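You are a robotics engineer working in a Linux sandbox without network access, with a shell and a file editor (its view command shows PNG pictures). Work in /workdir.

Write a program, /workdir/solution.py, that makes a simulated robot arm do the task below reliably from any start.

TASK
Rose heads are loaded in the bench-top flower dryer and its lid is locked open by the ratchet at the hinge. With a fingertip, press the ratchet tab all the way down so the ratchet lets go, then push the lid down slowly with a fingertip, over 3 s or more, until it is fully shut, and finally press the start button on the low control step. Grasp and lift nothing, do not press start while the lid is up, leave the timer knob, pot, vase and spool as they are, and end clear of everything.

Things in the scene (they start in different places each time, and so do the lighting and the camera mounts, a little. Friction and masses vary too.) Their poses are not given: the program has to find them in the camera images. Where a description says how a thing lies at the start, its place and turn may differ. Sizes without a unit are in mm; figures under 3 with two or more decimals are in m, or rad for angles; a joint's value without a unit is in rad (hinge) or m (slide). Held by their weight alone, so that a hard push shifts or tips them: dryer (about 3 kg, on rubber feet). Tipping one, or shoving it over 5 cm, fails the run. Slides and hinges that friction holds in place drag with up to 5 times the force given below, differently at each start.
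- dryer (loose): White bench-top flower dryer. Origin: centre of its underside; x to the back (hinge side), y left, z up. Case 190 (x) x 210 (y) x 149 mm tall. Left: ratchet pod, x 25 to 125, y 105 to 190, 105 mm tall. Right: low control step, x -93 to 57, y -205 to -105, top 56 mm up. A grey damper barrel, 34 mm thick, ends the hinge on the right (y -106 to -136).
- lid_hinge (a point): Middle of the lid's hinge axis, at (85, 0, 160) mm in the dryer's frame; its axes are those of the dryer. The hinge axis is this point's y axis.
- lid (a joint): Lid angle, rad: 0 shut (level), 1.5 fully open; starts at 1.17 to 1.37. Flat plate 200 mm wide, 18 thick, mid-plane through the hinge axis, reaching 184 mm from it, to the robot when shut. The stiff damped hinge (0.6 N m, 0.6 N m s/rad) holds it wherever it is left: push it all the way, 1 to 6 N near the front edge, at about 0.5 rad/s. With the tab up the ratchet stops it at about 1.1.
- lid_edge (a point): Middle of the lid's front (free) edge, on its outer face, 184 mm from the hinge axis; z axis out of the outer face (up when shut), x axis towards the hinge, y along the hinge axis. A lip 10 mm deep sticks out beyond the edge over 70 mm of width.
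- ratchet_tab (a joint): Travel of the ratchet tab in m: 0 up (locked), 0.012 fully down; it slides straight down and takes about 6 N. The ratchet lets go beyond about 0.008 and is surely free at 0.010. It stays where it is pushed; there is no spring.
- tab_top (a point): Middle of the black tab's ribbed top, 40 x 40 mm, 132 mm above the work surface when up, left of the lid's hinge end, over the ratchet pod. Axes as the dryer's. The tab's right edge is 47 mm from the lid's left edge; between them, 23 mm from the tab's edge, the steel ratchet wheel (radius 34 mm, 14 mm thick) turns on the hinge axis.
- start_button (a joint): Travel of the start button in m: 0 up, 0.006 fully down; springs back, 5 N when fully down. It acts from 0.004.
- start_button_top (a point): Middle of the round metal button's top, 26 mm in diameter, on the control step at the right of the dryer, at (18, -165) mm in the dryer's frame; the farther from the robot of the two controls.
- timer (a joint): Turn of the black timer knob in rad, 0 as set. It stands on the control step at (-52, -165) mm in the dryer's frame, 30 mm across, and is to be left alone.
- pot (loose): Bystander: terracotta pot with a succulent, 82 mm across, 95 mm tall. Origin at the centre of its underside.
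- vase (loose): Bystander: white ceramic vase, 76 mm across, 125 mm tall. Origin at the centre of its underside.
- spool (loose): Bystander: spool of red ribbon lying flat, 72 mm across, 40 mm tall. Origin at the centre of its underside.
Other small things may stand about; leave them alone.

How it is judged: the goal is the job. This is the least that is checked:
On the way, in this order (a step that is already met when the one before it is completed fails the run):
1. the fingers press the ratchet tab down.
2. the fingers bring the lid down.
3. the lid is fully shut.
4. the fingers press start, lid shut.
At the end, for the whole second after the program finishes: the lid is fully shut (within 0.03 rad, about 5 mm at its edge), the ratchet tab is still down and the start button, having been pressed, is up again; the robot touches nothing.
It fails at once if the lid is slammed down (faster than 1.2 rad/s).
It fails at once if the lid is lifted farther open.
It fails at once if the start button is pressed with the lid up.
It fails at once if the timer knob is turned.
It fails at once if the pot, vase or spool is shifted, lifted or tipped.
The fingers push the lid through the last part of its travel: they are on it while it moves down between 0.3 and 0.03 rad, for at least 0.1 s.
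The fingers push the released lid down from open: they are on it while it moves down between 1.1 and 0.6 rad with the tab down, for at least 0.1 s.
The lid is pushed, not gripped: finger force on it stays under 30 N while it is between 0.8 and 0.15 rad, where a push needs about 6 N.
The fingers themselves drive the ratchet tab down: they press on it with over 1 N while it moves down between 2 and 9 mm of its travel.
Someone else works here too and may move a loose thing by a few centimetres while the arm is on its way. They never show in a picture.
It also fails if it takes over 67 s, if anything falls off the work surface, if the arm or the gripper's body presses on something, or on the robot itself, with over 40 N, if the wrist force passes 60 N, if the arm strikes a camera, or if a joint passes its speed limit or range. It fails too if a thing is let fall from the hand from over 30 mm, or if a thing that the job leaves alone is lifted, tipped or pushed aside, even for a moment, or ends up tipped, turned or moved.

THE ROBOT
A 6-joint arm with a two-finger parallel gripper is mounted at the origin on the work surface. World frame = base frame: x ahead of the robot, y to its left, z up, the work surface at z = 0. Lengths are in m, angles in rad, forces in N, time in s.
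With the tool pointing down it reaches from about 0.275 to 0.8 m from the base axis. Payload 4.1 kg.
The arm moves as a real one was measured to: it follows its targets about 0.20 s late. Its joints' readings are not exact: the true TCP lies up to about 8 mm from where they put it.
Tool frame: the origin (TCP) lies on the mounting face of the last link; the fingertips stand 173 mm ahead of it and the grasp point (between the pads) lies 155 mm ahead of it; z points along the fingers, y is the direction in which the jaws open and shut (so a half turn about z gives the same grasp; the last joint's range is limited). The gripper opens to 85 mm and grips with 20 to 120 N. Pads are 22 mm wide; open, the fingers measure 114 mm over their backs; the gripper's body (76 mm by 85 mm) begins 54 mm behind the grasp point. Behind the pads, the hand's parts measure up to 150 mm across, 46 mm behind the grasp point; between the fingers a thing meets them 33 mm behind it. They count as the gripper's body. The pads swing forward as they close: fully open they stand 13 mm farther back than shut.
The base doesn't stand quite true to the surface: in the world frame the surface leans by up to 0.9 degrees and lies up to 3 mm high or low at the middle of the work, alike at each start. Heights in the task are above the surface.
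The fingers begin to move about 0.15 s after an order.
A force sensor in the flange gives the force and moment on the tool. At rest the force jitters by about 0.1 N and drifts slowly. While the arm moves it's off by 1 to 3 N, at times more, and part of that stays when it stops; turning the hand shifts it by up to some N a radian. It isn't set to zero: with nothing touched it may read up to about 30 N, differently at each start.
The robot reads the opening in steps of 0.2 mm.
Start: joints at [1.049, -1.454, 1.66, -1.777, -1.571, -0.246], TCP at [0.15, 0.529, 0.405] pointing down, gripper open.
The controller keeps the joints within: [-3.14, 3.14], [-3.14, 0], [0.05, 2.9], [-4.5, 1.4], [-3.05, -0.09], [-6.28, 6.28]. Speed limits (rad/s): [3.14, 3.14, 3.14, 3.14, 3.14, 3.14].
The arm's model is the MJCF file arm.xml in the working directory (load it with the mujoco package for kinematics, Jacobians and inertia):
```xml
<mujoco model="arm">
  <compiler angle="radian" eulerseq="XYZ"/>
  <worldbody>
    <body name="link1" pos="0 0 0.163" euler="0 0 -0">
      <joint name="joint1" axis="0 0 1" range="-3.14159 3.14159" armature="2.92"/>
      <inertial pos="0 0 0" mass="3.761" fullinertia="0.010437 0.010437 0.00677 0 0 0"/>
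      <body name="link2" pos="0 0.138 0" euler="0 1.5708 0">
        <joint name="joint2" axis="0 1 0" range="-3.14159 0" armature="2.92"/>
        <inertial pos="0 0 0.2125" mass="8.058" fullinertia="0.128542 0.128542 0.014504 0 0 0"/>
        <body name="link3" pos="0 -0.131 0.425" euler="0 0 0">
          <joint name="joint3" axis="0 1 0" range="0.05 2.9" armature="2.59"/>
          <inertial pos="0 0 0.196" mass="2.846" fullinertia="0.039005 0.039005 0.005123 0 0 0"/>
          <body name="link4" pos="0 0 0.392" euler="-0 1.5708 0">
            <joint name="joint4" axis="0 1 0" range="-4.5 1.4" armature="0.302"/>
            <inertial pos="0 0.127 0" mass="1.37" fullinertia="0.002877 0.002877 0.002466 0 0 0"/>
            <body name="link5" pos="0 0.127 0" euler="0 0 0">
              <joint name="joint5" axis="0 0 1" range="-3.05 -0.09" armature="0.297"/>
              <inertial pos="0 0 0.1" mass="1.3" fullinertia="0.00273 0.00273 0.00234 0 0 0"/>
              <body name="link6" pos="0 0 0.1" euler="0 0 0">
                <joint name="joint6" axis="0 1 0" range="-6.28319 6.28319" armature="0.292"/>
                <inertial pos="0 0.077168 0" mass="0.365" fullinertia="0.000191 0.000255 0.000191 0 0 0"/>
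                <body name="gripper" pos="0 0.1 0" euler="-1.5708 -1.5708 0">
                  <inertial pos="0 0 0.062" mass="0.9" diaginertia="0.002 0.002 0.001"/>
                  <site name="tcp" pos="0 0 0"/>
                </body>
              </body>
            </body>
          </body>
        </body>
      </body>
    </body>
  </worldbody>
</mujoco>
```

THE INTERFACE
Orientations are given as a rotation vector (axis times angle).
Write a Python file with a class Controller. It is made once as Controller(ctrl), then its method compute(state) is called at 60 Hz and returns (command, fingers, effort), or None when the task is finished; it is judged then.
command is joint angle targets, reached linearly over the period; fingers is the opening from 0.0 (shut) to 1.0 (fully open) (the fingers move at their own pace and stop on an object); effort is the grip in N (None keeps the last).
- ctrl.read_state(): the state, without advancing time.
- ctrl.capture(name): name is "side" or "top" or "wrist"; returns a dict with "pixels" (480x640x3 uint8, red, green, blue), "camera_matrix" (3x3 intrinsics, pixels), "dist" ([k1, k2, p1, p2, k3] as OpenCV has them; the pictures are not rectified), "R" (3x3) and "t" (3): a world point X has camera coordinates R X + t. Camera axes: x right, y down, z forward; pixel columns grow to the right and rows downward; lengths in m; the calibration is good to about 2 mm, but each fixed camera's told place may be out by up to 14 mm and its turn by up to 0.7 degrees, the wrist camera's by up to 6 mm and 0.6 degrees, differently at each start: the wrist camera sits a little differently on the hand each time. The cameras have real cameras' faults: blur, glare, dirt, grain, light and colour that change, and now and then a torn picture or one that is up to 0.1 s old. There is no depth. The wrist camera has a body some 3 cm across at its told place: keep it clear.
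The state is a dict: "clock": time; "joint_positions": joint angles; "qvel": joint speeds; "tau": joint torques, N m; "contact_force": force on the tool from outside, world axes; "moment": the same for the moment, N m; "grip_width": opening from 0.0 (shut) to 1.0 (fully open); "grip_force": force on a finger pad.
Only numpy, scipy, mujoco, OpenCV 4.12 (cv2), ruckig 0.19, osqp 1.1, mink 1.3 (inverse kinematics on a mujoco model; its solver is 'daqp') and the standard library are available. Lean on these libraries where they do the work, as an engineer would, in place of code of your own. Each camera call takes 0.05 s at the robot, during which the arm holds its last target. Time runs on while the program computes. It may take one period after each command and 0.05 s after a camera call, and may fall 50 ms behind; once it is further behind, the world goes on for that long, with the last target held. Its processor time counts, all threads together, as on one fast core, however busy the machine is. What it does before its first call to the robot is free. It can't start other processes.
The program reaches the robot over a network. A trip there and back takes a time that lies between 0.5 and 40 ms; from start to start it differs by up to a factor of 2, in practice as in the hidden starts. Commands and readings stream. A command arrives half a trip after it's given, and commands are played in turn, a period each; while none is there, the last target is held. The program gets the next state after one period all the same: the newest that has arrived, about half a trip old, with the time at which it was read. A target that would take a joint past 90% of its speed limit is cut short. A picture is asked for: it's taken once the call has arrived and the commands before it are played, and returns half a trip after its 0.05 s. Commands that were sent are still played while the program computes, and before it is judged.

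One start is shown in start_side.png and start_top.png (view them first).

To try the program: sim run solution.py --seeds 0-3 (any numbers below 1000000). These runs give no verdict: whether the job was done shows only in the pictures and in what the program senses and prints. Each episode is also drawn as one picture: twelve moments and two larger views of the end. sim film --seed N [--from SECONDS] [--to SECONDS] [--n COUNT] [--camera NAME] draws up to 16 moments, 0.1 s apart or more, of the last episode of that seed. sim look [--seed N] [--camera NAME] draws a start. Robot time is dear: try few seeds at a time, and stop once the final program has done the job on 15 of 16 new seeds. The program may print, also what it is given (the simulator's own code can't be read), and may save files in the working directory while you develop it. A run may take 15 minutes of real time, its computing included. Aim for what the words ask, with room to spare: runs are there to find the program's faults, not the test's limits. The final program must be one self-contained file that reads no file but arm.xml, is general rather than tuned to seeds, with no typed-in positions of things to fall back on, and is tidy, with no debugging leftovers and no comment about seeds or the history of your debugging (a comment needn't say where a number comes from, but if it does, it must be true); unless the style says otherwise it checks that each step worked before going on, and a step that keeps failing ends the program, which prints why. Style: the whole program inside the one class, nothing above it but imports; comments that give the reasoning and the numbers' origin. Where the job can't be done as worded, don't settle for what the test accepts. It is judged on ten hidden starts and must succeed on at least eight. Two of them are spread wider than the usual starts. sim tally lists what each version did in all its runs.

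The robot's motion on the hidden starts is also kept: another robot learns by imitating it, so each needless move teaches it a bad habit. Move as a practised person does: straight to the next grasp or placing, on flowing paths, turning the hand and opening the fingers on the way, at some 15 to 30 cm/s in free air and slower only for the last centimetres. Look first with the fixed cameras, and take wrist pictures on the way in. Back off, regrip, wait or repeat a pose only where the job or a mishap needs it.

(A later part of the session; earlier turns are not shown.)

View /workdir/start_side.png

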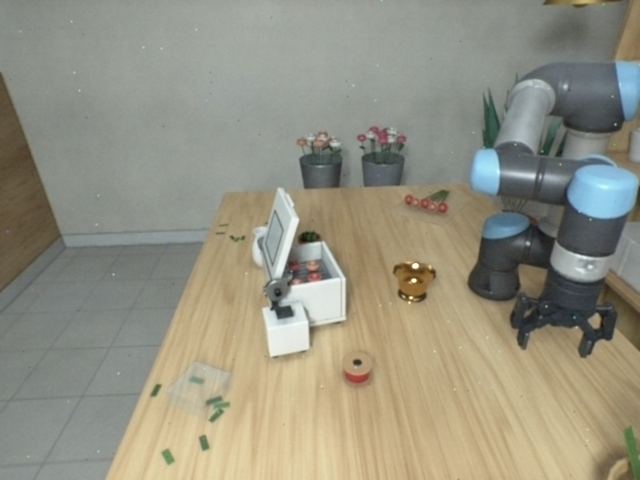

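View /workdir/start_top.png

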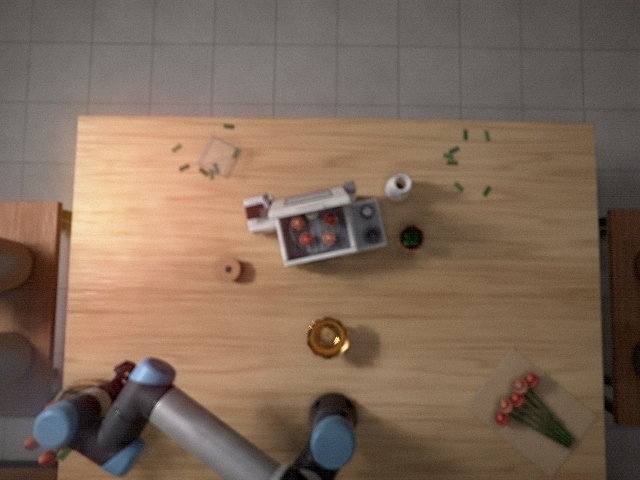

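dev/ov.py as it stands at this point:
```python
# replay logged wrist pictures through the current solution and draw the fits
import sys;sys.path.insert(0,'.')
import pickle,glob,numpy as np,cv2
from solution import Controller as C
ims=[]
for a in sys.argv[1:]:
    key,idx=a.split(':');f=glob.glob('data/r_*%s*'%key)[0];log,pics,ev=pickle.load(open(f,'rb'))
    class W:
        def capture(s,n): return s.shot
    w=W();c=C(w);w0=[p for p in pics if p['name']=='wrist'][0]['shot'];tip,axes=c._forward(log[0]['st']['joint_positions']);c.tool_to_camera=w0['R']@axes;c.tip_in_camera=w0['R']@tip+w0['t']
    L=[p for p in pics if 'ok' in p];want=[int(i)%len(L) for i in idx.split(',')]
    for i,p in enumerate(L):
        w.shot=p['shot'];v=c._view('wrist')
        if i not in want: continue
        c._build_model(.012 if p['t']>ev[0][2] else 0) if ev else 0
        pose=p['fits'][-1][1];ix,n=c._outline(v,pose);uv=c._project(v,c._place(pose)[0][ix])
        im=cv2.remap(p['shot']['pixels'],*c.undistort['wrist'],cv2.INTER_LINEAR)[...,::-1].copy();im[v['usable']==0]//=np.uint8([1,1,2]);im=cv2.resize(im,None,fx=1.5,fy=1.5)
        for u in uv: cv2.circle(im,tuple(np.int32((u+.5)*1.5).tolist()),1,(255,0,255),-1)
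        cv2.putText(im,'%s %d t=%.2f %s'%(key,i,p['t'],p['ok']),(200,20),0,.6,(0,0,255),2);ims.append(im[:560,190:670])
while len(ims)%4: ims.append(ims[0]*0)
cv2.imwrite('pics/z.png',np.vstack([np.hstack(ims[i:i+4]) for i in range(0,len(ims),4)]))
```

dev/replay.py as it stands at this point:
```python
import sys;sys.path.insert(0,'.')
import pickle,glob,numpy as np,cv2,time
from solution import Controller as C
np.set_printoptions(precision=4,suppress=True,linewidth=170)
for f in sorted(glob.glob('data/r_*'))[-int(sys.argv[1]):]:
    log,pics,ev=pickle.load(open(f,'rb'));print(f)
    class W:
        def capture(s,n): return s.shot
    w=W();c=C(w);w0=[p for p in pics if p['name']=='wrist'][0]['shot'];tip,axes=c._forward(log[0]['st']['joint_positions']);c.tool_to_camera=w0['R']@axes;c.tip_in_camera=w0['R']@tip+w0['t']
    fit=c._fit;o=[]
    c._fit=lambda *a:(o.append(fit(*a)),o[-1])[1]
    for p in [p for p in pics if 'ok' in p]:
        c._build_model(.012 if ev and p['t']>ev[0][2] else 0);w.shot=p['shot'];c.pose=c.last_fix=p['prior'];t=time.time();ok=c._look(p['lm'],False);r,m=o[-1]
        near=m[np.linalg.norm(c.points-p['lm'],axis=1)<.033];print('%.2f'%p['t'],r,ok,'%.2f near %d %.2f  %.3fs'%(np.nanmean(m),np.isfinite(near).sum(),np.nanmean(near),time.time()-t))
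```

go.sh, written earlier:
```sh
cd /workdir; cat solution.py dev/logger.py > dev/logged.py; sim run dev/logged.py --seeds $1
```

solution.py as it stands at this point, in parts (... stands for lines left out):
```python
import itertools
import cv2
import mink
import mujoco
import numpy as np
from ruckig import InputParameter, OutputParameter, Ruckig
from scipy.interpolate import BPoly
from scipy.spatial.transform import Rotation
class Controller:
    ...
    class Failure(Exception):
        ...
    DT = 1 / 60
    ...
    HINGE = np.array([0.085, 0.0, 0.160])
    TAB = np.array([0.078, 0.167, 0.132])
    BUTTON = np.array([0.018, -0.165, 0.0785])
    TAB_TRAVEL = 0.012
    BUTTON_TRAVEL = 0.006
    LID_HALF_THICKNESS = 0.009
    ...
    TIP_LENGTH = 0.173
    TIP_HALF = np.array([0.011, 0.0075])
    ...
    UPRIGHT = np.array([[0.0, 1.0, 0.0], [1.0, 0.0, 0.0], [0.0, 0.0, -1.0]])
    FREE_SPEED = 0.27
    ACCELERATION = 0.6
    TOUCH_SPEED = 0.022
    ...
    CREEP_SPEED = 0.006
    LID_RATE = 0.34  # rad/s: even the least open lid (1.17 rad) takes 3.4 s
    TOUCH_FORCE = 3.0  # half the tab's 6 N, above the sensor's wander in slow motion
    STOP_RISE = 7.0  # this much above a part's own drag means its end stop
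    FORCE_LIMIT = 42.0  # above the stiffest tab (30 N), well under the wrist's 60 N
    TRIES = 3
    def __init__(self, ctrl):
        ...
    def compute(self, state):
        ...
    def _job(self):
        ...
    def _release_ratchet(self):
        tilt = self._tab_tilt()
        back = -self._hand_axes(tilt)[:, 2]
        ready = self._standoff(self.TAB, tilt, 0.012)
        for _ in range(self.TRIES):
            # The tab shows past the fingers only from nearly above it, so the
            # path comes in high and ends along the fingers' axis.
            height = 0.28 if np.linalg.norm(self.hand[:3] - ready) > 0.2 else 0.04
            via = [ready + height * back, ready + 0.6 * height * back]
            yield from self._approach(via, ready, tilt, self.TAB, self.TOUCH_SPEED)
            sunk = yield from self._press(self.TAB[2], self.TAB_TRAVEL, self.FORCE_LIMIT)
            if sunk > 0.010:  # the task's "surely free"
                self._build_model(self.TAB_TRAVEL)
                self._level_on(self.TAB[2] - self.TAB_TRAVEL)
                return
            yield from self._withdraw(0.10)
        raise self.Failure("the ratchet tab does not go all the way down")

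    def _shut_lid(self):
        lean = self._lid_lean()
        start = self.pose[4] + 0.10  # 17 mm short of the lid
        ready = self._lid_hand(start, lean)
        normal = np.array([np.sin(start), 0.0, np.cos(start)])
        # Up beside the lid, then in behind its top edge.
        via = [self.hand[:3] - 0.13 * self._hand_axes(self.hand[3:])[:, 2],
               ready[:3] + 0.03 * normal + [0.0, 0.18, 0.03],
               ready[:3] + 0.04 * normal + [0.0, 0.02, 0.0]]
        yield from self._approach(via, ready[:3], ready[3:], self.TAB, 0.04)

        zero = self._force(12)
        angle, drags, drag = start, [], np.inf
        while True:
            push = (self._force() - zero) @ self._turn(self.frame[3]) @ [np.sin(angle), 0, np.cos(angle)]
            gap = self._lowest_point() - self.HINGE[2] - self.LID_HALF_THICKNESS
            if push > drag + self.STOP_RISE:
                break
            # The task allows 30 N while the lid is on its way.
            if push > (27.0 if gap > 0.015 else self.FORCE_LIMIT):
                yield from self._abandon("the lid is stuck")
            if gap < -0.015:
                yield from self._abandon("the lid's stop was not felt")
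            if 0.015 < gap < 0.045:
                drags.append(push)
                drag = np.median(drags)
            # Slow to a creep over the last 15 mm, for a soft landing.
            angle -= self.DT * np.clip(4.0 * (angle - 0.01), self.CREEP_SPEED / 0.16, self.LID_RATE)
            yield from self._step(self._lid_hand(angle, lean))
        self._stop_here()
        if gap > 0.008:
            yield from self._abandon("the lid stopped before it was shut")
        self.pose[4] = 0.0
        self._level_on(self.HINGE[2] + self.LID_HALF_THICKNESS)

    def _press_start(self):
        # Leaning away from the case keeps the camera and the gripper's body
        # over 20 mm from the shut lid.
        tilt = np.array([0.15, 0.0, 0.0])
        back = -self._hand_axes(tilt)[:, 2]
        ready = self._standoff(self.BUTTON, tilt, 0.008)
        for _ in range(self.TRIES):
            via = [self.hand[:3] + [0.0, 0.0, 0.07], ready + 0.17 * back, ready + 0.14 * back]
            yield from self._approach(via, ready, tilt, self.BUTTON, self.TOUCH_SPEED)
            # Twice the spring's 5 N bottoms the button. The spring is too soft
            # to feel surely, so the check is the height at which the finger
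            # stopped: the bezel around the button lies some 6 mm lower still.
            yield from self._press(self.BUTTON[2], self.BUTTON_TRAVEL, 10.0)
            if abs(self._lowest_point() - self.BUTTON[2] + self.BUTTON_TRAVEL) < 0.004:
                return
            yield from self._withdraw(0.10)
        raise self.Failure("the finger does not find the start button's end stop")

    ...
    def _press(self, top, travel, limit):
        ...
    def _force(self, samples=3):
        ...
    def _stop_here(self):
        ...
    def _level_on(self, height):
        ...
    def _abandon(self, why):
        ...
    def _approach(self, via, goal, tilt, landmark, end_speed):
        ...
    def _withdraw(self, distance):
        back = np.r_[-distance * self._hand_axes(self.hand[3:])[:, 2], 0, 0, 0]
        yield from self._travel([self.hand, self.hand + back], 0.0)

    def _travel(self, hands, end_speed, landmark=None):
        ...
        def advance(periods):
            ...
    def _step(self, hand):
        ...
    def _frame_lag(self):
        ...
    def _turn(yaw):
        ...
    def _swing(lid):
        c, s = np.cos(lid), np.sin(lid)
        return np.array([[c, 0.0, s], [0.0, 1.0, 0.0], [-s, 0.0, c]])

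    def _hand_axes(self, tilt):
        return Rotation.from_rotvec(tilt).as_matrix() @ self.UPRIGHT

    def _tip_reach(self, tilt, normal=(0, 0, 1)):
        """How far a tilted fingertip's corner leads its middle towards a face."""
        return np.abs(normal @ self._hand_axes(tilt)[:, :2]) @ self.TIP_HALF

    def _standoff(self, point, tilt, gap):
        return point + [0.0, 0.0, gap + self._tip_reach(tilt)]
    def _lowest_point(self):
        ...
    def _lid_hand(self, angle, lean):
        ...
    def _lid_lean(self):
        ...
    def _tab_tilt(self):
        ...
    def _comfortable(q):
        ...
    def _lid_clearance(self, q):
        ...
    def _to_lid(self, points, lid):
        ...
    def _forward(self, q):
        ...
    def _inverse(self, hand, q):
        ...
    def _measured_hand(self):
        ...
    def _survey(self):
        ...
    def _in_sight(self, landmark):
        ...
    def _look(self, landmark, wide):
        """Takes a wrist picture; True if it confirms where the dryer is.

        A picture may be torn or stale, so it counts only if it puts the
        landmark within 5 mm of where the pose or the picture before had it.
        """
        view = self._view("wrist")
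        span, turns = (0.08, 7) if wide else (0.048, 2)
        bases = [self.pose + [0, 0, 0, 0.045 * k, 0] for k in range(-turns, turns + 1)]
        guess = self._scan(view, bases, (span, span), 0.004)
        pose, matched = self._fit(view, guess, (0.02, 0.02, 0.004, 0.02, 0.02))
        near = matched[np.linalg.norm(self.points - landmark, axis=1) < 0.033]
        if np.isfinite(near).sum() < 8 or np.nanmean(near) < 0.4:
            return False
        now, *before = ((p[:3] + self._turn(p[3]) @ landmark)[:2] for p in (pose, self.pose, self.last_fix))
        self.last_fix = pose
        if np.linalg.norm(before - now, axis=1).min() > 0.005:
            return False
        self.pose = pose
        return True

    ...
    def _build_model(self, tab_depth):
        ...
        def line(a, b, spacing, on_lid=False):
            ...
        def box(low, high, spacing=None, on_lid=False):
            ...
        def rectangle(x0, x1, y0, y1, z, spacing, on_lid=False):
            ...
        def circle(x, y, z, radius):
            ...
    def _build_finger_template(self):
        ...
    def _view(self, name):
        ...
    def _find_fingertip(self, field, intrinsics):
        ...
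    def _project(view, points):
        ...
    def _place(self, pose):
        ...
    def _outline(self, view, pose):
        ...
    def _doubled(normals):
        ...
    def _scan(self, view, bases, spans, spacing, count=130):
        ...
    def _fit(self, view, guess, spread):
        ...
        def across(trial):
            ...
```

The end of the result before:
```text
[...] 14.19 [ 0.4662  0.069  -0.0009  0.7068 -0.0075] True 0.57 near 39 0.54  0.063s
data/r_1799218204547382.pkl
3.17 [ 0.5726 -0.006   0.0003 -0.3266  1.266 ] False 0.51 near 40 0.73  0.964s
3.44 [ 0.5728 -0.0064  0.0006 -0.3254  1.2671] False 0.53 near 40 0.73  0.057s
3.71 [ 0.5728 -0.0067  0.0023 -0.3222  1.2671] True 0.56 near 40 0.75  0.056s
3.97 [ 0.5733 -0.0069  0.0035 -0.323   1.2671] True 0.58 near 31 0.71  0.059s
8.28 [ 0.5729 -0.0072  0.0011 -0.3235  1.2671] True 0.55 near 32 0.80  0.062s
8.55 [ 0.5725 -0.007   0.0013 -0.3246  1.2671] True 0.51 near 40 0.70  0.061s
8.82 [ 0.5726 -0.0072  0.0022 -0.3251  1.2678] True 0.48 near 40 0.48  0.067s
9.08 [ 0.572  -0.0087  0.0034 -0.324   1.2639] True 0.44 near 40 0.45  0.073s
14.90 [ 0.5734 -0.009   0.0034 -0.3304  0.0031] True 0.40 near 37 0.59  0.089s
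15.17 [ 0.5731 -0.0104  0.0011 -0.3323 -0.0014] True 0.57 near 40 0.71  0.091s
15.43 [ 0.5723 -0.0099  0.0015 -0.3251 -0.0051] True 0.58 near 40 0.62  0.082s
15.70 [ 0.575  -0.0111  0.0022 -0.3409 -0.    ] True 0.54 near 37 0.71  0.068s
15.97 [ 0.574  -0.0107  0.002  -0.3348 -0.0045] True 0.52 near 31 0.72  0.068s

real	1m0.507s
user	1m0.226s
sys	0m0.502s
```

```bash
cd /workdir; cat > dev/ed.py <<'E'
s=open('/workdir/solution.py').read()
def rep(a,b,n=1):
    global s
    assert s.count(a)==n,(s.count(a),a); s=s.replace(a,b)
def between(a,b,new):
    global s
    i=s.index(a);j=s.index(b,i); s=s[:i]+new+s[j:]
def save(): open('/workdir/solution.py','w').write(s)
E
cd dev; python - <<'E'
from ed import *
rep("back = -self._hand_axes(tilt)[:, 2]","back = self._away(tilt)",3)
rep("self.hand[:3] - 0.13 * self._hand_axes(self.hand[3:])[:, 2]","self.hand[:3] + 0.13 * self._away(self.hand[3:])")
rep("np.r_[-distance * self._hand_axes(self.hand[3:])[:, 2], 0, 0, 0]","np.r_[distance * self._away(self.hand[3:]), 0, 0, 0]")
rep("    def _tip_reach(",'''    def _away(self, tilt):
        """The way in and out: upwards, leaning sideways as much as the hand does."""
        return -self._hand_axes(tilt)[:, 2] * [0, 1, 1]

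    def _tip_reach(''')
rep("path comes in high and ends along the fingers' axis.","path comes in high and ends in a straight descent.")
rep("height = 0.28 if","height = 0.25 if")
rep("np.nanmean(near) < 0.4","np.nanmean(near) < 0.35")
save()
E
cd ..; python dev/off.py | grep -v Done | sed -n '2,3p;11,24p'; bash dev/go.sh 2-7; python dev/rep.py 6 -v
```

View /workdir/pics/rep.png

```text
(0.58, 0.12, 0, -0.45, 1.37) 14.3 {'arm': 0.02, 'hand': 0.021, 'tip': 0.024, 'el': 0.507, 'qd': 1.353}
(0.62, 0.15, 0, -0.7, 1.37) 14.6 {'arm': 0.012, 'hand': 0.021, 'tip': 0.025, 'el': 0.313, 'qd': 1.719}
(0.6, -0.08, 0.0, -0.71, 1.37) 15.0 {'arm': 0.018, 'hand': 0.021, 'tip': 0.024, 'el': 0.465, 'qd': 1.376}
(0.56, 0.11, 0.0, 0.21, 1.37) 13.9 {'arm': 0.033, 'hand': 0.021, 'tip': 0.024, 'el': 0.787, 'qd': 1.484}
(0.6, 0.08, 0.0, -0.18, 1.37) 14.3 {'arm': 0.024, 'hand': 0.021, 'tip': 0.024, 'el': 0.326, 'qd': 1.727}
(0.62, 0.11, 0.0, -0.75, 1.37) 14.7 {'arm': 0.016, 'hand': 0.021, 'tip': 0.025, 'el': 0.314, 'qd': 1.741}
(0.61, -0.16, 0.0, 0.02, 1.37) 14.7 {'arm': 0.022, 'hand': 0.021, 'tip': 0.024, 'el': 0.816, 'qd': 1.16}
(0.57, 0.12, 0.0, -0.18, 1.37) 14.2 {'arm': 0.026, 'hand': 0.021, 'tip': 0.024, 'el': 0.399, 'qd': 1.532}
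(0.58, -0.03, 0.0, -0.72, 1.37) 14.8 {'arm': 0.023, 'hand': 0.021, 'tip': 0.024, 'el': 0.448, 'qd': 1.26}
(0.57, 0.06, 0.0, -0.07, 1.37) 14.2 {'arm': 0.032, 'hand': 0.021, 'tip': 0.024, 'el': 0.722, 'qd': 1.641}
(0.6, -0.04, 0.0, 0.3, 1.37) 14.3 {'arm': 0.022, 'hand': 0.021, 'tip': 0.024, 'el': 0.762, 'qd': 1.468}
(0.62, 0.06, 0.0, -0.07, 1.37) 14.3 {'arm': 0.033, 'hand': 0.021, 'tip': 0.024, 'el': 0.694, 'qd': 1.388}
(0.6, -0.04, 0.0, -0.61, 1.37) 14.8 {'arm': 0.019, 'hand': 0.021, 'tip': 0.024, 'el': 0.517, 'qd': 1.305}
(0.6, 0.01, 0.0, -0.42, 1.37) 14.6 {'arm': 0.019, 'hand': 0.021, 'tip': 0.024, 'el': 0.581, 'qd': 1.264}
(0.59, 0.13, 0.0, 0.23, 1.37) 13.9 {'arm': 0.033, 'hand': 0.021, 'tip': 0.024, 'el': 0.853, 'qd': 1.172}
(0.58, 0.02, 0.0, -0.41, 1.37) 14.5 {'arm': 0.023, 'hand': 0.021, 'tip': 0.024, 'el': 0.448, 'qd': 1.283}
seed 2: ran (18.02 s, 1.05 s of it while the program computed)
  peaks (forces smoothed over 0.04 s; joint_speed as a share of its limit): {'wrist_N': 21.96, 'joint_speed': 0.38}
  printed:
    Done: tab down, lid shut, start pressed.
    /workdir/data/r_1799218641524218.pkl [ 0.478 -0.011 -0.     0.07   1.292]
    press [4.1583 5.675  0.0121]
    level [ 5.675e+00  3.100e-03 -3.600e-03]
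    level [ 1.235e+01  4.000e-03 -6.300e-03]
    press [1.44833e+01 1.56333e+01 4.00000e-04]
seed 3: ran (16.9 s, 0.7 s of it while the program computed)
  peaks (forces smoothed over 0.04 s; joint_speed as a share of its limit): {'wrist_N': 23.15, 'joint_speed': 0.38}
  printed:
    Done: tab down, lid shut, start pressed.
    /workdir/data/r_1799218639520372.pkl [0.441 0.044 0.    0.339 1.294]
    press [3.4417 4.9583 0.0123]
    level [4.9583e+00 2.4000e-03 1.0000e-04]
    level [ 1.1575e+01  3.7000e-03 -1.1000e-03]
    press [1.33083e+01 1.44583e+01 3.00000e-04]
seed 4: ran (17.07 s, 0.42 s of it while the program computed)
  peaks (forces smoothed over 0.04 s; joint_speed as a share of its limit): {'wrist_N': 19.15, 'joint_speed': 0.27}
  printed:
    Done: tab down, lid shut, start pressed.
    /workdir/data/r_1799218641136169.pkl [ 0.553  0.118 -0.    -0.157  1.339]
    press [3.575  5.375  0.0128]
    level [ 5.375e+00  9.000e-04 -4.900e-03]
    level [ 1.17917e+01  4.10000e-03 -4.70000e-03]
    press [1.35250e+01 1.46917e+01 3.00000e-04]
seed 5: ran (17.36 s, 0.76 s of it while the program computed)
  peaks (forces smoothed over 0.04 s; joint_speed as a share of its limit): {'wrist_N': 21.74, 'joint_speed': 0.37}
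  printed:
    Done: tab down, lid shut, start pressed.
    /workdir/data/r_1799218635408824.pkl [ 0.557  0.    -0.     0.082  1.265]
    press [3.875  5.4417 0.0125]
    level [ 5.4417e+00  3.6000e-03 -1.2000e-03]
    level [ 1.20417e+01  4.40000e-03 -3.40000e-03]
    press [1.37750e+01 1.48083e+01 2.30000e-03]
seed 6: ran (20.42 s, 0.07 s of it while the program computed)
  peaks (forces smoothed over 0.04 s; joint_speed as a share of its limit): {'wrist_N': 19.1, 'joint_speed': 0.3}
  printed:
    Stopped: the wrist camera cannot find the dryer
    /workdir/data/r_1799218710673714.pkl [ 0.556 -0.123  0.    -0.467  1.173]
    press [3.9417 5.5917 0.0126]
    level [ 5.5917e+00  3.1000e-03 -1.9000e-03]
    level [ 1.1775e+01  4.8000e-03 -9.2000e-03]
seed 7: ran (16.92 s, 0.12 s of it while the program computed)
  peaks (forces smoothed over 0.04 s; joint_speed as a share of its limit): {'wrist_N': 20.88, 'joint_speed': 0.45}
  printed:
    Done: tab down, lid shut, start pressed.
    /workdir/data/r_1799218691598906.pkl [ 0.503 -0.054 -0.    -0.115  1.284]
    press [3.4417 5.0417 0.0125]
    level [5.0417e+00 2.5000e-03 2.5000e-03]
    level [1.165e+01 4.300e-03 8.000e-04]
    press [1.33750e+01 1.45417e+01 3.00000e-04]
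seed 2 drawn, picture: /workdir/pics/film_18_2.png
seed 3 drawn, picture: /workdir/pics/film_18_3.png
seed 4 drawn, picture: /workdir/pics/film_18_4.png
seed 5 drawn, picture: /workdir/pics/film_18_5.png
seed 6 drawn, picture: /workdir/pics/film_18_6.png
seed 7 drawn, picture: /workdir/pics/film_18_7.png
6 run
data/r_1799218635408824.pkl
side 0.01 [ 0.559  0.002 -0.     0.089  1.272] n 332 0.56
wrist 3.04 [ 0.563 -0.001 -0.     0.081  1.265] n 105 0.73 False [-0.081  0.073  0.179] 0.091 (24, 9)
wrist 3.21 [ 0.565 -0.001 -0.001  0.086  1.265] n 88 0.74 True [-0.05   0.045  0.168] 0.070 (23, 10)
wrist 3.48 [ 0.565 -0.001 -0.001  0.089  1.265] n 100 0.80 True [-0.017  0.013  0.123] 0.060 (23, 10)
wrist 3.74 [ 0.565 -0.001 -0.001  0.091  1.265] n 88 0.81 True [-0.003  0.002  0.058] 0.152 (23, 10)
wrist 6.04 [ 0.564 -0.002 -0.003  0.091  1.265] n 91 0.77 True [0.002 0.001 0.039] 0.070 (24, 9)
wrist 6.31 [ 0.564 -0.002 -0.004  0.088  1.265] n 123 0.77 True [ 0.007 -0.     0.104] 0.057 (24, 9)
wrist 6.58 [ 0.563 -0.003 -0.004  0.084  1.265] n 157 0.70 True [ 0.013 -0.023  0.168] 0.075 (24, 9)
wrist 6.84 [ 0.564 -0.003 -0.003  0.085  1.246] n 215 0.56 True [ 0.012 -0.081  0.199] 0.153 (24, 9)
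wrist 13.22 [ 0.564 -0.004 -0.002  0.09   0.002] n 170 0.60 True [-0.018  0.024  0.14 ] 0.067 (24, 9)
wrist 13.49 [ 0.564 -0.004 -0.002  0.087 -0.003] n 200 0.61 True [-0.003 -0.004  0.09 ] 0.078 (24, 9)
data/r_1799218639520372.pkl
side 0.01 [0.44  0.046 0.    0.334 1.291] n 371 0.59
wrist 2.66 [ 0.446  0.056 -0.001  0.343  1.294] n 86 0.61 False [-0.034  0.072  0.178] 0.067 (20, 23)
wrist 2.83 [0.446 0.055 0.    0.345 1.294] n 97 0.76 True [-0.018  0.039  0.163] 0.059 (20, 23)
wrist 3.09 [0.447 0.055 0.    0.351 1.294] n 110 0.69 True [-0.007  0.005  0.11 ] 0.148 (20, 23)
wrist 3.36 [0.448 0.056 0.    0.355 1.294] n 88 0.59 True [-0.003 -0.003  0.048] 0.138 (20, 23)
wrist 5.58 [ 0.448  0.055 -0.001  0.353  1.294] n 96 0.66 True [0.002 0.001 0.041] 0.050 (20, 23)
wrist 5.84 [ 0.447  0.055 -0.002  0.352  1.294] n 136 0.74 True [0.007 0.    0.105] 0.077 (20, 23)
wrist 6.11 [ 0.447  0.054 -0.002  0.35   1.295] n 161 0.71 True [ 0.015 -0.023  0.167] 0.168 (20, 23)
wrist 6.38 [ 0.447  0.054 -0.001  0.348  1.282] n 217 0.59 True [ 0.017 -0.079  0.199] 0.162 (20, 23)
wrist 12.76 [ 0.446  0.051  0.001  0.348 -0.005] n 176 0.55 True [-0.018  0.024  0.14 ] 0.079 (20, 23)
wrist 13.03 [ 0.447  0.051  0.002  0.346 -0.005] n 204 0.64 True [-0.002 -0.004  0.09 ] 0.110 (20, 23)
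data/r_1799218641136169.pkl
side 0.02 [ 0.559  0.12  -0.    -0.137  1.326] n 370 0.59
wrist 2.47 [ 0.56   0.117 -0.002 -0.159  1.335] n 162 0.59 False [-0.174  0.085  0.178] 0.080 (21, 15)
wrist 2.62 [ 0.561  0.116 -0.002 -0.158  1.336] n 140 0.61 True [-0.132  0.073  0.179] 0.084 (21, 15)
wrist 2.89 [ 0.56   0.114 -0.004 -0.165  1.336] n 120 0.65 True [-0.07   0.052  0.168] 0.055 (21, 15)
wrist 3.16 [ 0.559  0.113 -0.005 -0.164  1.336] n 117 0.64 True [-0.02   0.03   0.125] 0.072 (21, 15)
wrist 3.42 [ 0.559  0.112 -0.005 -0.162  1.336] n 120 0.71 True [-0.001  0.012  0.062] 0.074 (21, 15)
wrist 5.96 [ 0.559  0.112 -0.005 -0.161  1.336] n 114 0.72 True [0.002 0.008 0.04 ] 0.096 (21, 15)
wrist 6.22 [ 0.56   0.113 -0.006 -0.159  1.336] n 146 0.74 True [0.009 0.01  0.106] 0.046 (21, 15)
wrist 6.47 [ 0.561  0.114 -0.005 -0.159  1.336] n 156 0.68 True [ 0.019 -0.016  0.168] 0.056 (21, 15)
wrist 6.73 [ 0.56   0.113 -0.005 -0.163  1.33 ] n 207 0.65 True [ 0.024 -0.075  0.2  ] 0.186 (21, 15)
wrist 12.97 [ 0.56   0.113 -0.005 -0.155  0.004] n 172 0.50 True [-0.017  0.022  0.138] 0.068 (21, 15)
wrist 13.24 [ 0.561  0.112 -0.006 -0.161  0.005] n 204 0.57 True [-0.004 -0.005  0.088] 0.259 (21, 15)
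data/r_1799218641524218.pkl
side 0.01 [ 0.481 -0.002 -0.     0.072  1.286] n 341 0.62
wrist 3.38 [ 0.469 -0.022 -0.001  0.064  1.292] n 85 0.63 False [-0.064  0.07   0.178] 0.073 (22, 30)
wrist 3.54 [ 0.47  -0.021 -0.002  0.064  1.292] n 94 0.66 True [-0.037  0.04   0.164] 0.059 (22, 30)
wrist 3.81 [ 0.469 -0.022 -0.003  0.064  1.292] n 109 0.64 True [-0.004  0.014  0.113] 0.134 (22, 30)
wrist 4.08 [ 0.469 -0.023 -0.004  0.064  1.292] n 86 0.70 True [0.003 0.006 0.049] 0.153 (22, 30)
wrist 6.29 [ 0.469 -0.023 -0.005  0.067  1.292] n 100 0.62 True [0.002 0.001 0.041] 0.084 (23, 30)
wrist 6.56 [ 0.469 -0.022 -0.008  0.072  1.292] n 140 0.68 True [ 0.008 -0.001  0.105] 0.061 (23, 30)
wrist 6.82 [ 0.469 -0.023 -0.007  0.069  1.294] n 170 0.63 True [ 0.015 -0.023  0.166] 0.145 (23, 30)
wrist 7.08 [ 0.47  -0.023 -0.006  0.069  1.277] n 222 0.56 True [ 0.016 -0.079  0.199] 0.132 (22, 30)
wrist 13.53 [ 0.468 -0.023 -0.006  0.084 -0.002] n 181 0.43 False [-0.018  0.024  0.14 ] 0.281 (22, 30)
wrist 13.70 [ 0.472 -0.023 -0.002  0.068  0.004] n 250 0.49 False [-0.007  0.     0.112] 0.118 (22, 30)
wrist 13.87 [ 0.472 -0.024 -0.003  0.068  0.004] n 210 0.58 True [-0.002 -0.006  0.085] 0.056 (22, 30)
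wrist 14.13 [ 0.472 -0.024 -0.002  0.069  0.   ] n 198 0.54 True [-0.001 -0.006  0.068] 0.074 (22, 30)
wrist 14.40 [ 0.471 -0.025 -0.002  0.068 -0.002] n 166 0.59 True [-0.    -0.005  0.04 ] 0.067 (22, 30)
data/r_1799218691598906.pkl
side 0.02 [ 0.506 -0.051  0.    -0.11   1.287] n 327 0.69
wrist 2.62 [ 0.509 -0.054  0.001 -0.118  1.284] n 123 0.50 False [-0.089  0.083  0.177] 0.066 (14, 25)
wrist 2.78 [ 0.508 -0.054  0.001 -0.121  1.284] n 114 0.62 True [-0.056  0.057  0.167] 0.050 (14, 25)
wrist 3.05 [ 0.507 -0.055  0.001 -0.123  1.284] n 110 0.56 True [-0.019  0.022  0.123] 0.070 (15, 23)
wrist 3.32 [ 0.506 -0.055  0.003 -0.123  1.284] n 85 0.70 True [-0.002  0.007  0.06 ] 0.049 (15, 23)
wrist 5.66 [ 0.507 -0.055  0.002 -0.123  1.284] n 86 0.69 True [0.002 0.005 0.041] 0.076 (15, 23)
wrist 5.92 [ 0.508 -0.055 -0.001 -0.118  1.284] n 122 0.62 True [0.007 0.005 0.099] 0.051 (15, 23)
wrist 6.19 [ 0.508 -0.055 -0.001 -0.118  1.284] n 150 0.64 True [ 0.013 -0.012  0.158] 0.063 (15, 23)
wrist 6.45 [ 0.507 -0.056 -0.001 -0.12   1.277] n 203 0.56 True [ 0.016 -0.062  0.195] 0.087 (15, 23)
wrist 6.72 [ 0.507 -0.057  0.001 -0.123  1.269] n 239 0.43 True [ 0.006 -0.121  0.201] 0.054 (15, 23)
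wrist 12.83 [ 0.509 -0.057  0.003 -0.133  0.01 ] n 177 0.53 True [-0.017  0.022  0.138] 0.090 (15, 23)
wrist 13.09 [ 0.507 -0.058  0.002 -0.129  0.011] n 203 0.56 True [-0.003 -0.005  0.089] 0.065 (15, 23)
data/r_1799218710673714.pkl
side 0.02 [ 0.557 -0.119  0.    -0.469  1.151] n 393 0.58
wrist 3.00 [ 0.567 -0.122  0.    -0.462  1.172] n 142 0.68 False [-0.14  0.06  0.18] 0.071 (23, 28)
wrist 3.17 [ 0.57  -0.126 -0.002 -0.438  1.173] n 145 0.65 True [-0.098  0.047  0.174] 0.075 (23, 28)
wrist 3.42 [ 0.569 -0.125 -0.003 -0.443  1.173] n 118 0.69 True [-0.042  0.024  0.145] 0.052 (23, 28)
wrist 3.69 [ 0.566 -0.125 -0.002 -0.442  1.173] n 114 0.59 True [-0.011  0.007  0.086] 0.074 (23, 28)
wrist 6.17 [ 0.566 -0.125 -0.004 -0.437  1.173] n 106 0.60 True [0.001 0.005 0.04 ] 0.049 (23, 28)
wrist 6.44 [ 0.565 -0.125 -0.007 -0.442  1.173] n 127 0.67 True [0.003 0.004 0.106] 0.051 (23, 28)
wrist 6.71 [ 0.565 -0.124 -0.008 -0.446  1.176] n 168 0.68 True [ 0.003 -0.021  0.169] 0.048 (23, 28)
wrist 6.97 [ 0.565 -0.124 -0.009 -0.453  1.191] n 217 0.58 True [-0.002 -0.083  0.197] 0.077 (23, 28)
wrist 12.96 [ 0.56  -0.124 -0.006 -0.451  0.004] n 179 0.39 True [-0.017  0.022  0.138] 0.053 (23, 28)
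wrist 13.22 [ 0.56  -0.12  -0.005 -0.454  0.015] n 209 0.47 False [ 0.    -0.003  0.088] 0.084 (23, 28)
wrist 13.38 [ 0.56  -0.12  -0.004 -0.453  0.007] n 184 0.43 False [ 0.002 -0.004  0.051] 0.187 (23, 28)
wrist 13.54 [ 0.57  -0.123 -0.005 -0.534  0.004] n 167 0.34 False [ 0.    -0.003  0.033] 0.168 (23, 28)
wrist 13.71 [ 0.563 -0.12  -0.007 -0.442  0.009] n 163 0.40 False [ 0.    -0.003  0.029] 0.173 (23, 28)
wrist 13.87 [ 0.571 -0.123 -0.004 -0.534  0.005] n 162 0.35 False [-0.    -0.003  0.028] 0.206 (23, 28)
wrist 14.03 [ 0.571 -0.123 -0.004 -0.532  0.003] n 162 0.32 False [-0.    -0.003  0.028] 0.143 (23, 28)
wrist 14.79 [ 0.56  -0.12  -0.004 -0.452  0.022] n 213 0.45 False [ 0.    -0.012  0.091] 0.066 (23, 28)
wrist 14.96 [ 0.56  -0.119 -0.005 -0.45   0.027] n 221 0.45 False [ 0.    -0.014  0.102] 0.062 (23, 28)
wrist 15.12 [ 0.56  -0.119 -0.005 -0.449  0.023] n 217 0.43 False [ 0.    -0.013  0.098] 0.071 (23, 28)
wrist 15.29 [ 0.56  -0.119 -0.005 -0.454  0.008] n 204 0.46 False [ 0.    -0.011  0.081] 0.078 (23, 28)
wrist 15.46 [ 0.561 -0.12  -0.004 -0.457  0.008] n 199 0.47 False [-0.    -0.009  0.072] 0.130 (23, 28)
wrist 15.62 [ 0.56  -0.12  -0.004 -0.454  0.011] n 200 0.48 False [-0.    -0.009  0.069] 0.146 (24, 27)
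wrist 15.79 [ 0.56  -0.12  -0.004 -0.452  0.006] n 200 0.48 False [-0.    -0.009  0.069] 0.107 (24, 27)
wrist 15.95 [ 0.56  -0.12  -0.004 -0.453  0.01 ] n 200 0.45 False [-0.    -0.009  0.069] 0.128 (24, 27)
wrist 16.12 [ 0.56  -0.12  -0.004 -0.453  0.011] n 200 0.48 False [ 0.    -0.009  0.069] 0.136 (24, 27)
wrist 16.88 [ 0.559 -0.119 -0.006 -0.448  0.013] n 221 0.39 False [ 0.    -0.019  0.132] 0.052 (24, 27)
wrist 17.04 [ 0.56  -0.12  -0.004 -0.452  0.023] n 225 0.47 False [ 0.    -0.02   0.144] 0.057 (24, 27)
wrist 17.20 [ 0.56  -0.12  -0.004 -0.452  0.022] n 221 0.46 False [ 0.    -0.019  0.137] 0.072 (24, 27)
wrist 17.37 [ 0.561 -0.12  -0.005 -0.456  0.021] n 221 0.48 False [ 0.    -0.016  0.113] 0.058 (24, 27)
wrist 17.53 [ 0.56  -0.119 -0.006 -0.454  0.011] n 211 0.47 False [ 0.    -0.012  0.087] 0.064 (24, 27)
wrist 17.70 [ 0.56  -0.12  -0.004 -0.455  0.012] n 200 0.46 False [-0.    -0.01   0.073] 0.173 (24, 27)
wrist 17.87 [ 0.56  -0.12  -0.004 -0.454  0.009] n 200 0.45 False [-0.    -0.009  0.07 ] 0.154 (24, 27)
wrist 18.03 [ 0.56  -0.12  -0.004 -0.453  0.009] n 200 0.48 False [ 0.    -0.009  0.069] 0.200 (24, 27)
wrist 18.20 [ 0.56  -0.12  -0.004 -0.454  0.009] n 200 0.45 False [-0.    -0.009  0.069] 0.135 (24, 27)
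wrist 18.36 [ 0.56  -0.12  -0.004 -0.454  0.012] n 200 0.46 False [ 0.    -0.009  0.069] 0.136 (24, 27)
```

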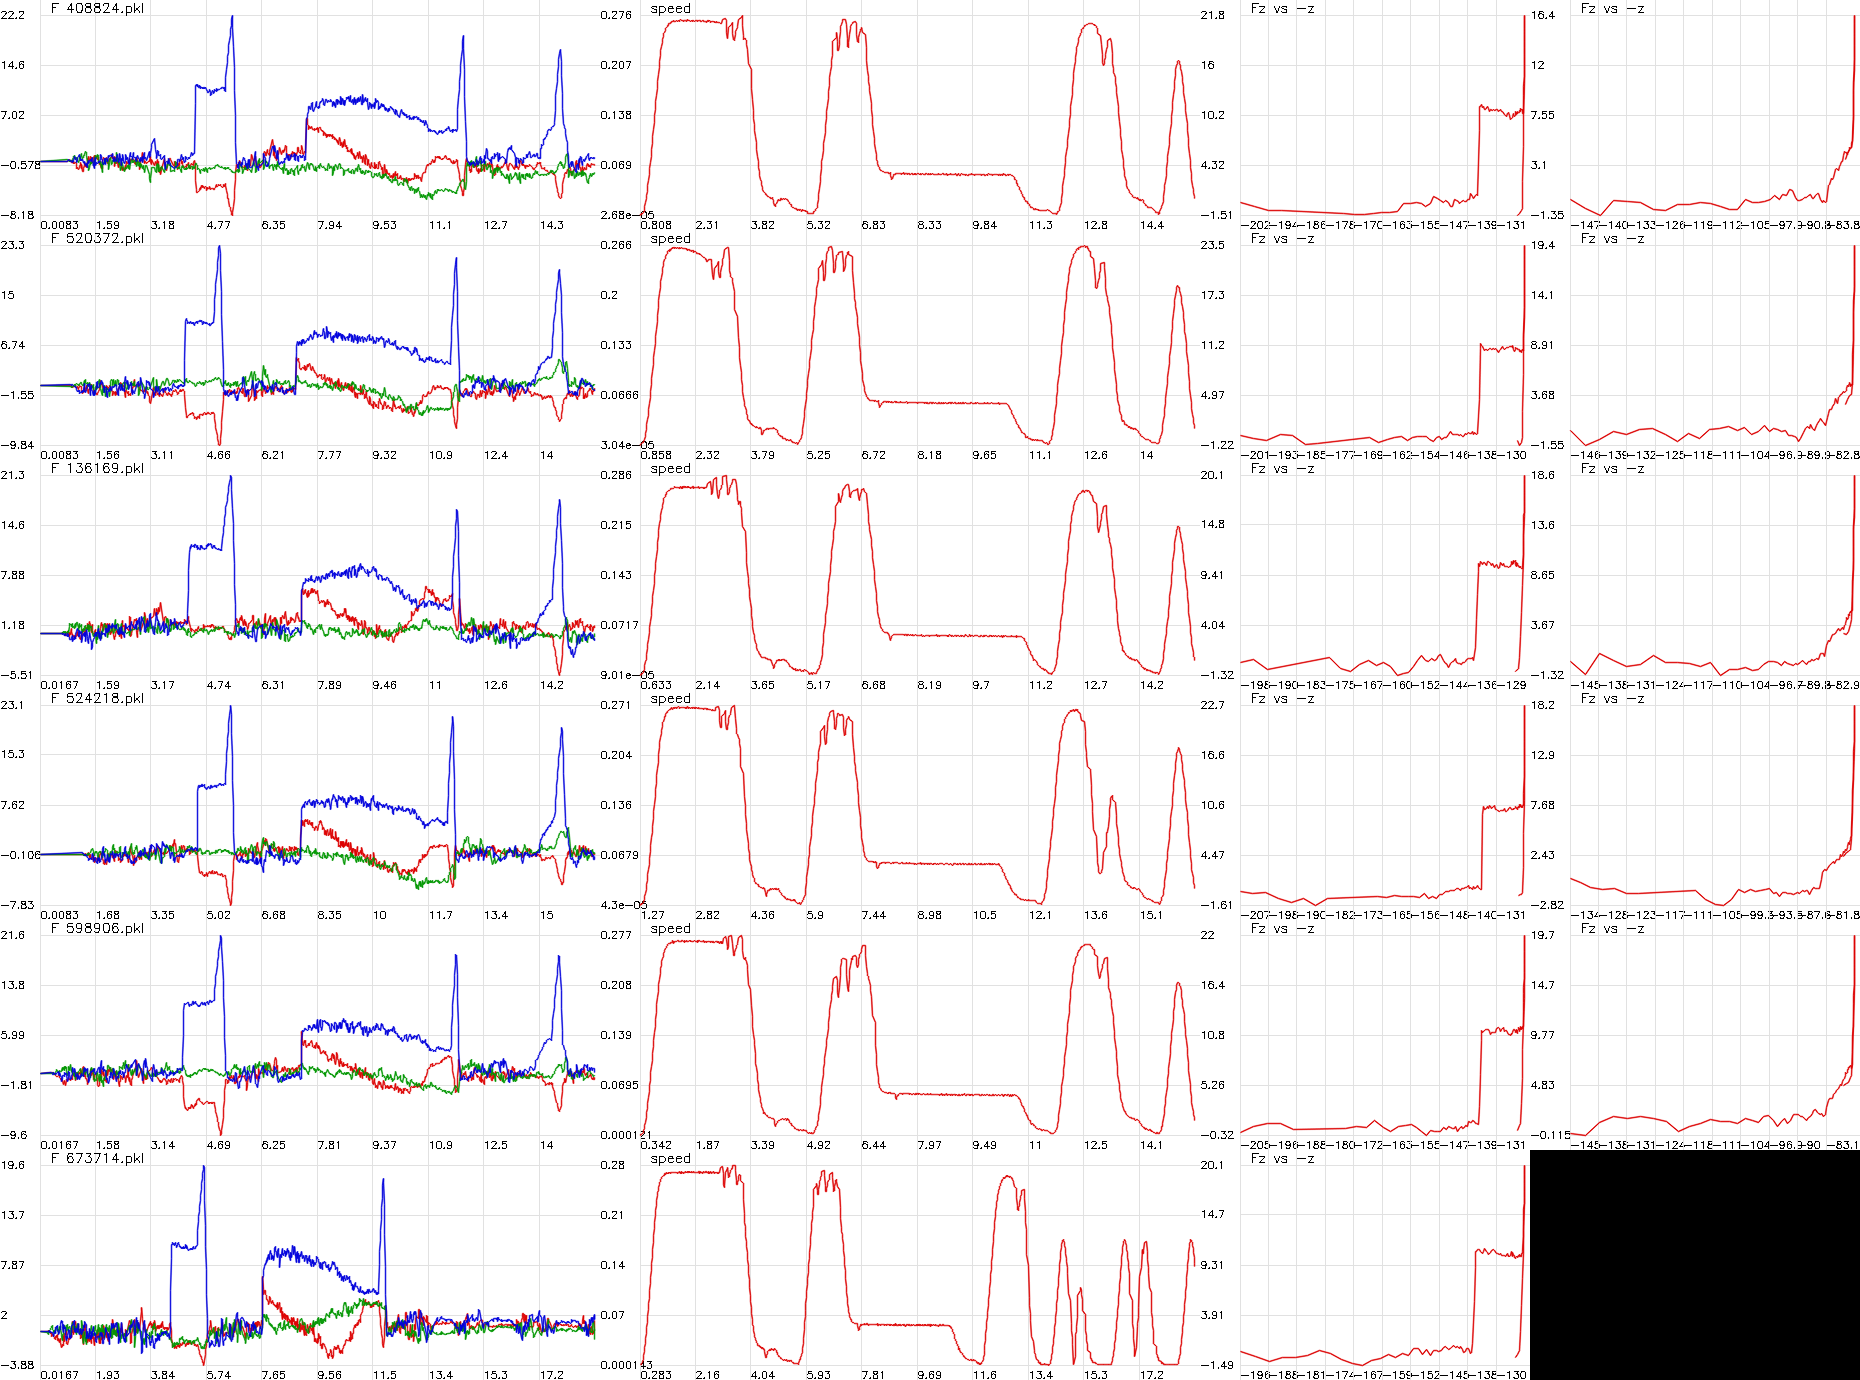

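```bash
cd /workdir; python dev/ov.py 673714:8,9,11,20 524218:8,9,10,12; python dev/replay.py 1 | tail -28 | head -16
```

View /workdir/pics/z.png

```text
6.71 [ 0.5647 -0.1243 -0.0079 -0.4461  1.1756] True 0.68 near 40 0.75  0.047s
6.97 [ 0.5648 -0.1236 -0.0092 -0.4534  1.1908] True 0.58 near 40 0.71  0.051s
12.96 [ 0.5599 -0.1238 -0.0056 -0.4508  0.0036] True 0.39 near 38 0.38  0.053s
13.22 [ 0.5596 -0.12   -0.0053 -0.4542  0.0153] False 0.47 near 40 0.30  0.055s
13.38 [ 0.56   -0.1197 -0.0039 -0.4525  0.0066] False 0.43 near 32 0.28  0.056s
13.54 [ 0.5703 -0.1231 -0.0053 -0.5338  0.004 ] False 0.34 near 28 0.35  0.056s
13.71 [ 0.5631 -0.1204 -0.0065 -0.4425  0.0089] False 0.40 near 28 0.26  0.056s
13.87 [ 0.5707 -0.1231 -0.0043 -0.5339  0.0046] False 0.35 near 27 0.38  0.055s
14.03 [ 0.5706 -0.1228 -0.0044 -0.5324  0.0027] False 0.32 near 27 0.32  0.054s
14.79 [ 0.5604 -0.1196 -0.004  -0.452   0.0225] False 0.45 near 40 0.29  0.055s
14.96 [ 0.5599 -0.1193 -0.0048 -0.4499  0.0272] False 0.45 near 40 0.34  0.053s
15.12 [ 0.5596 -0.1191 -0.0049 -0.4486  0.0227] False 0.43 near 40 0.26  0.056s
15.29 [ 0.5604 -0.1194 -0.0049 -0.4535  0.0076] False 0.46 near 40 0.26  0.054s
15.46 [ 0.5609 -0.12   -0.004  -0.4566  0.0079] False 0.47 near 40 0.31  0.054s
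15.62 [ 0.5601 -0.1197 -0.0041 -0.4543  0.0108] False 0.48 near 40 0.34  0.054s
15.79 [ 0.56   -0.1196 -0.0039 -0.4522  0.0063] False 0.48 near 40 0.34  0.052s
```

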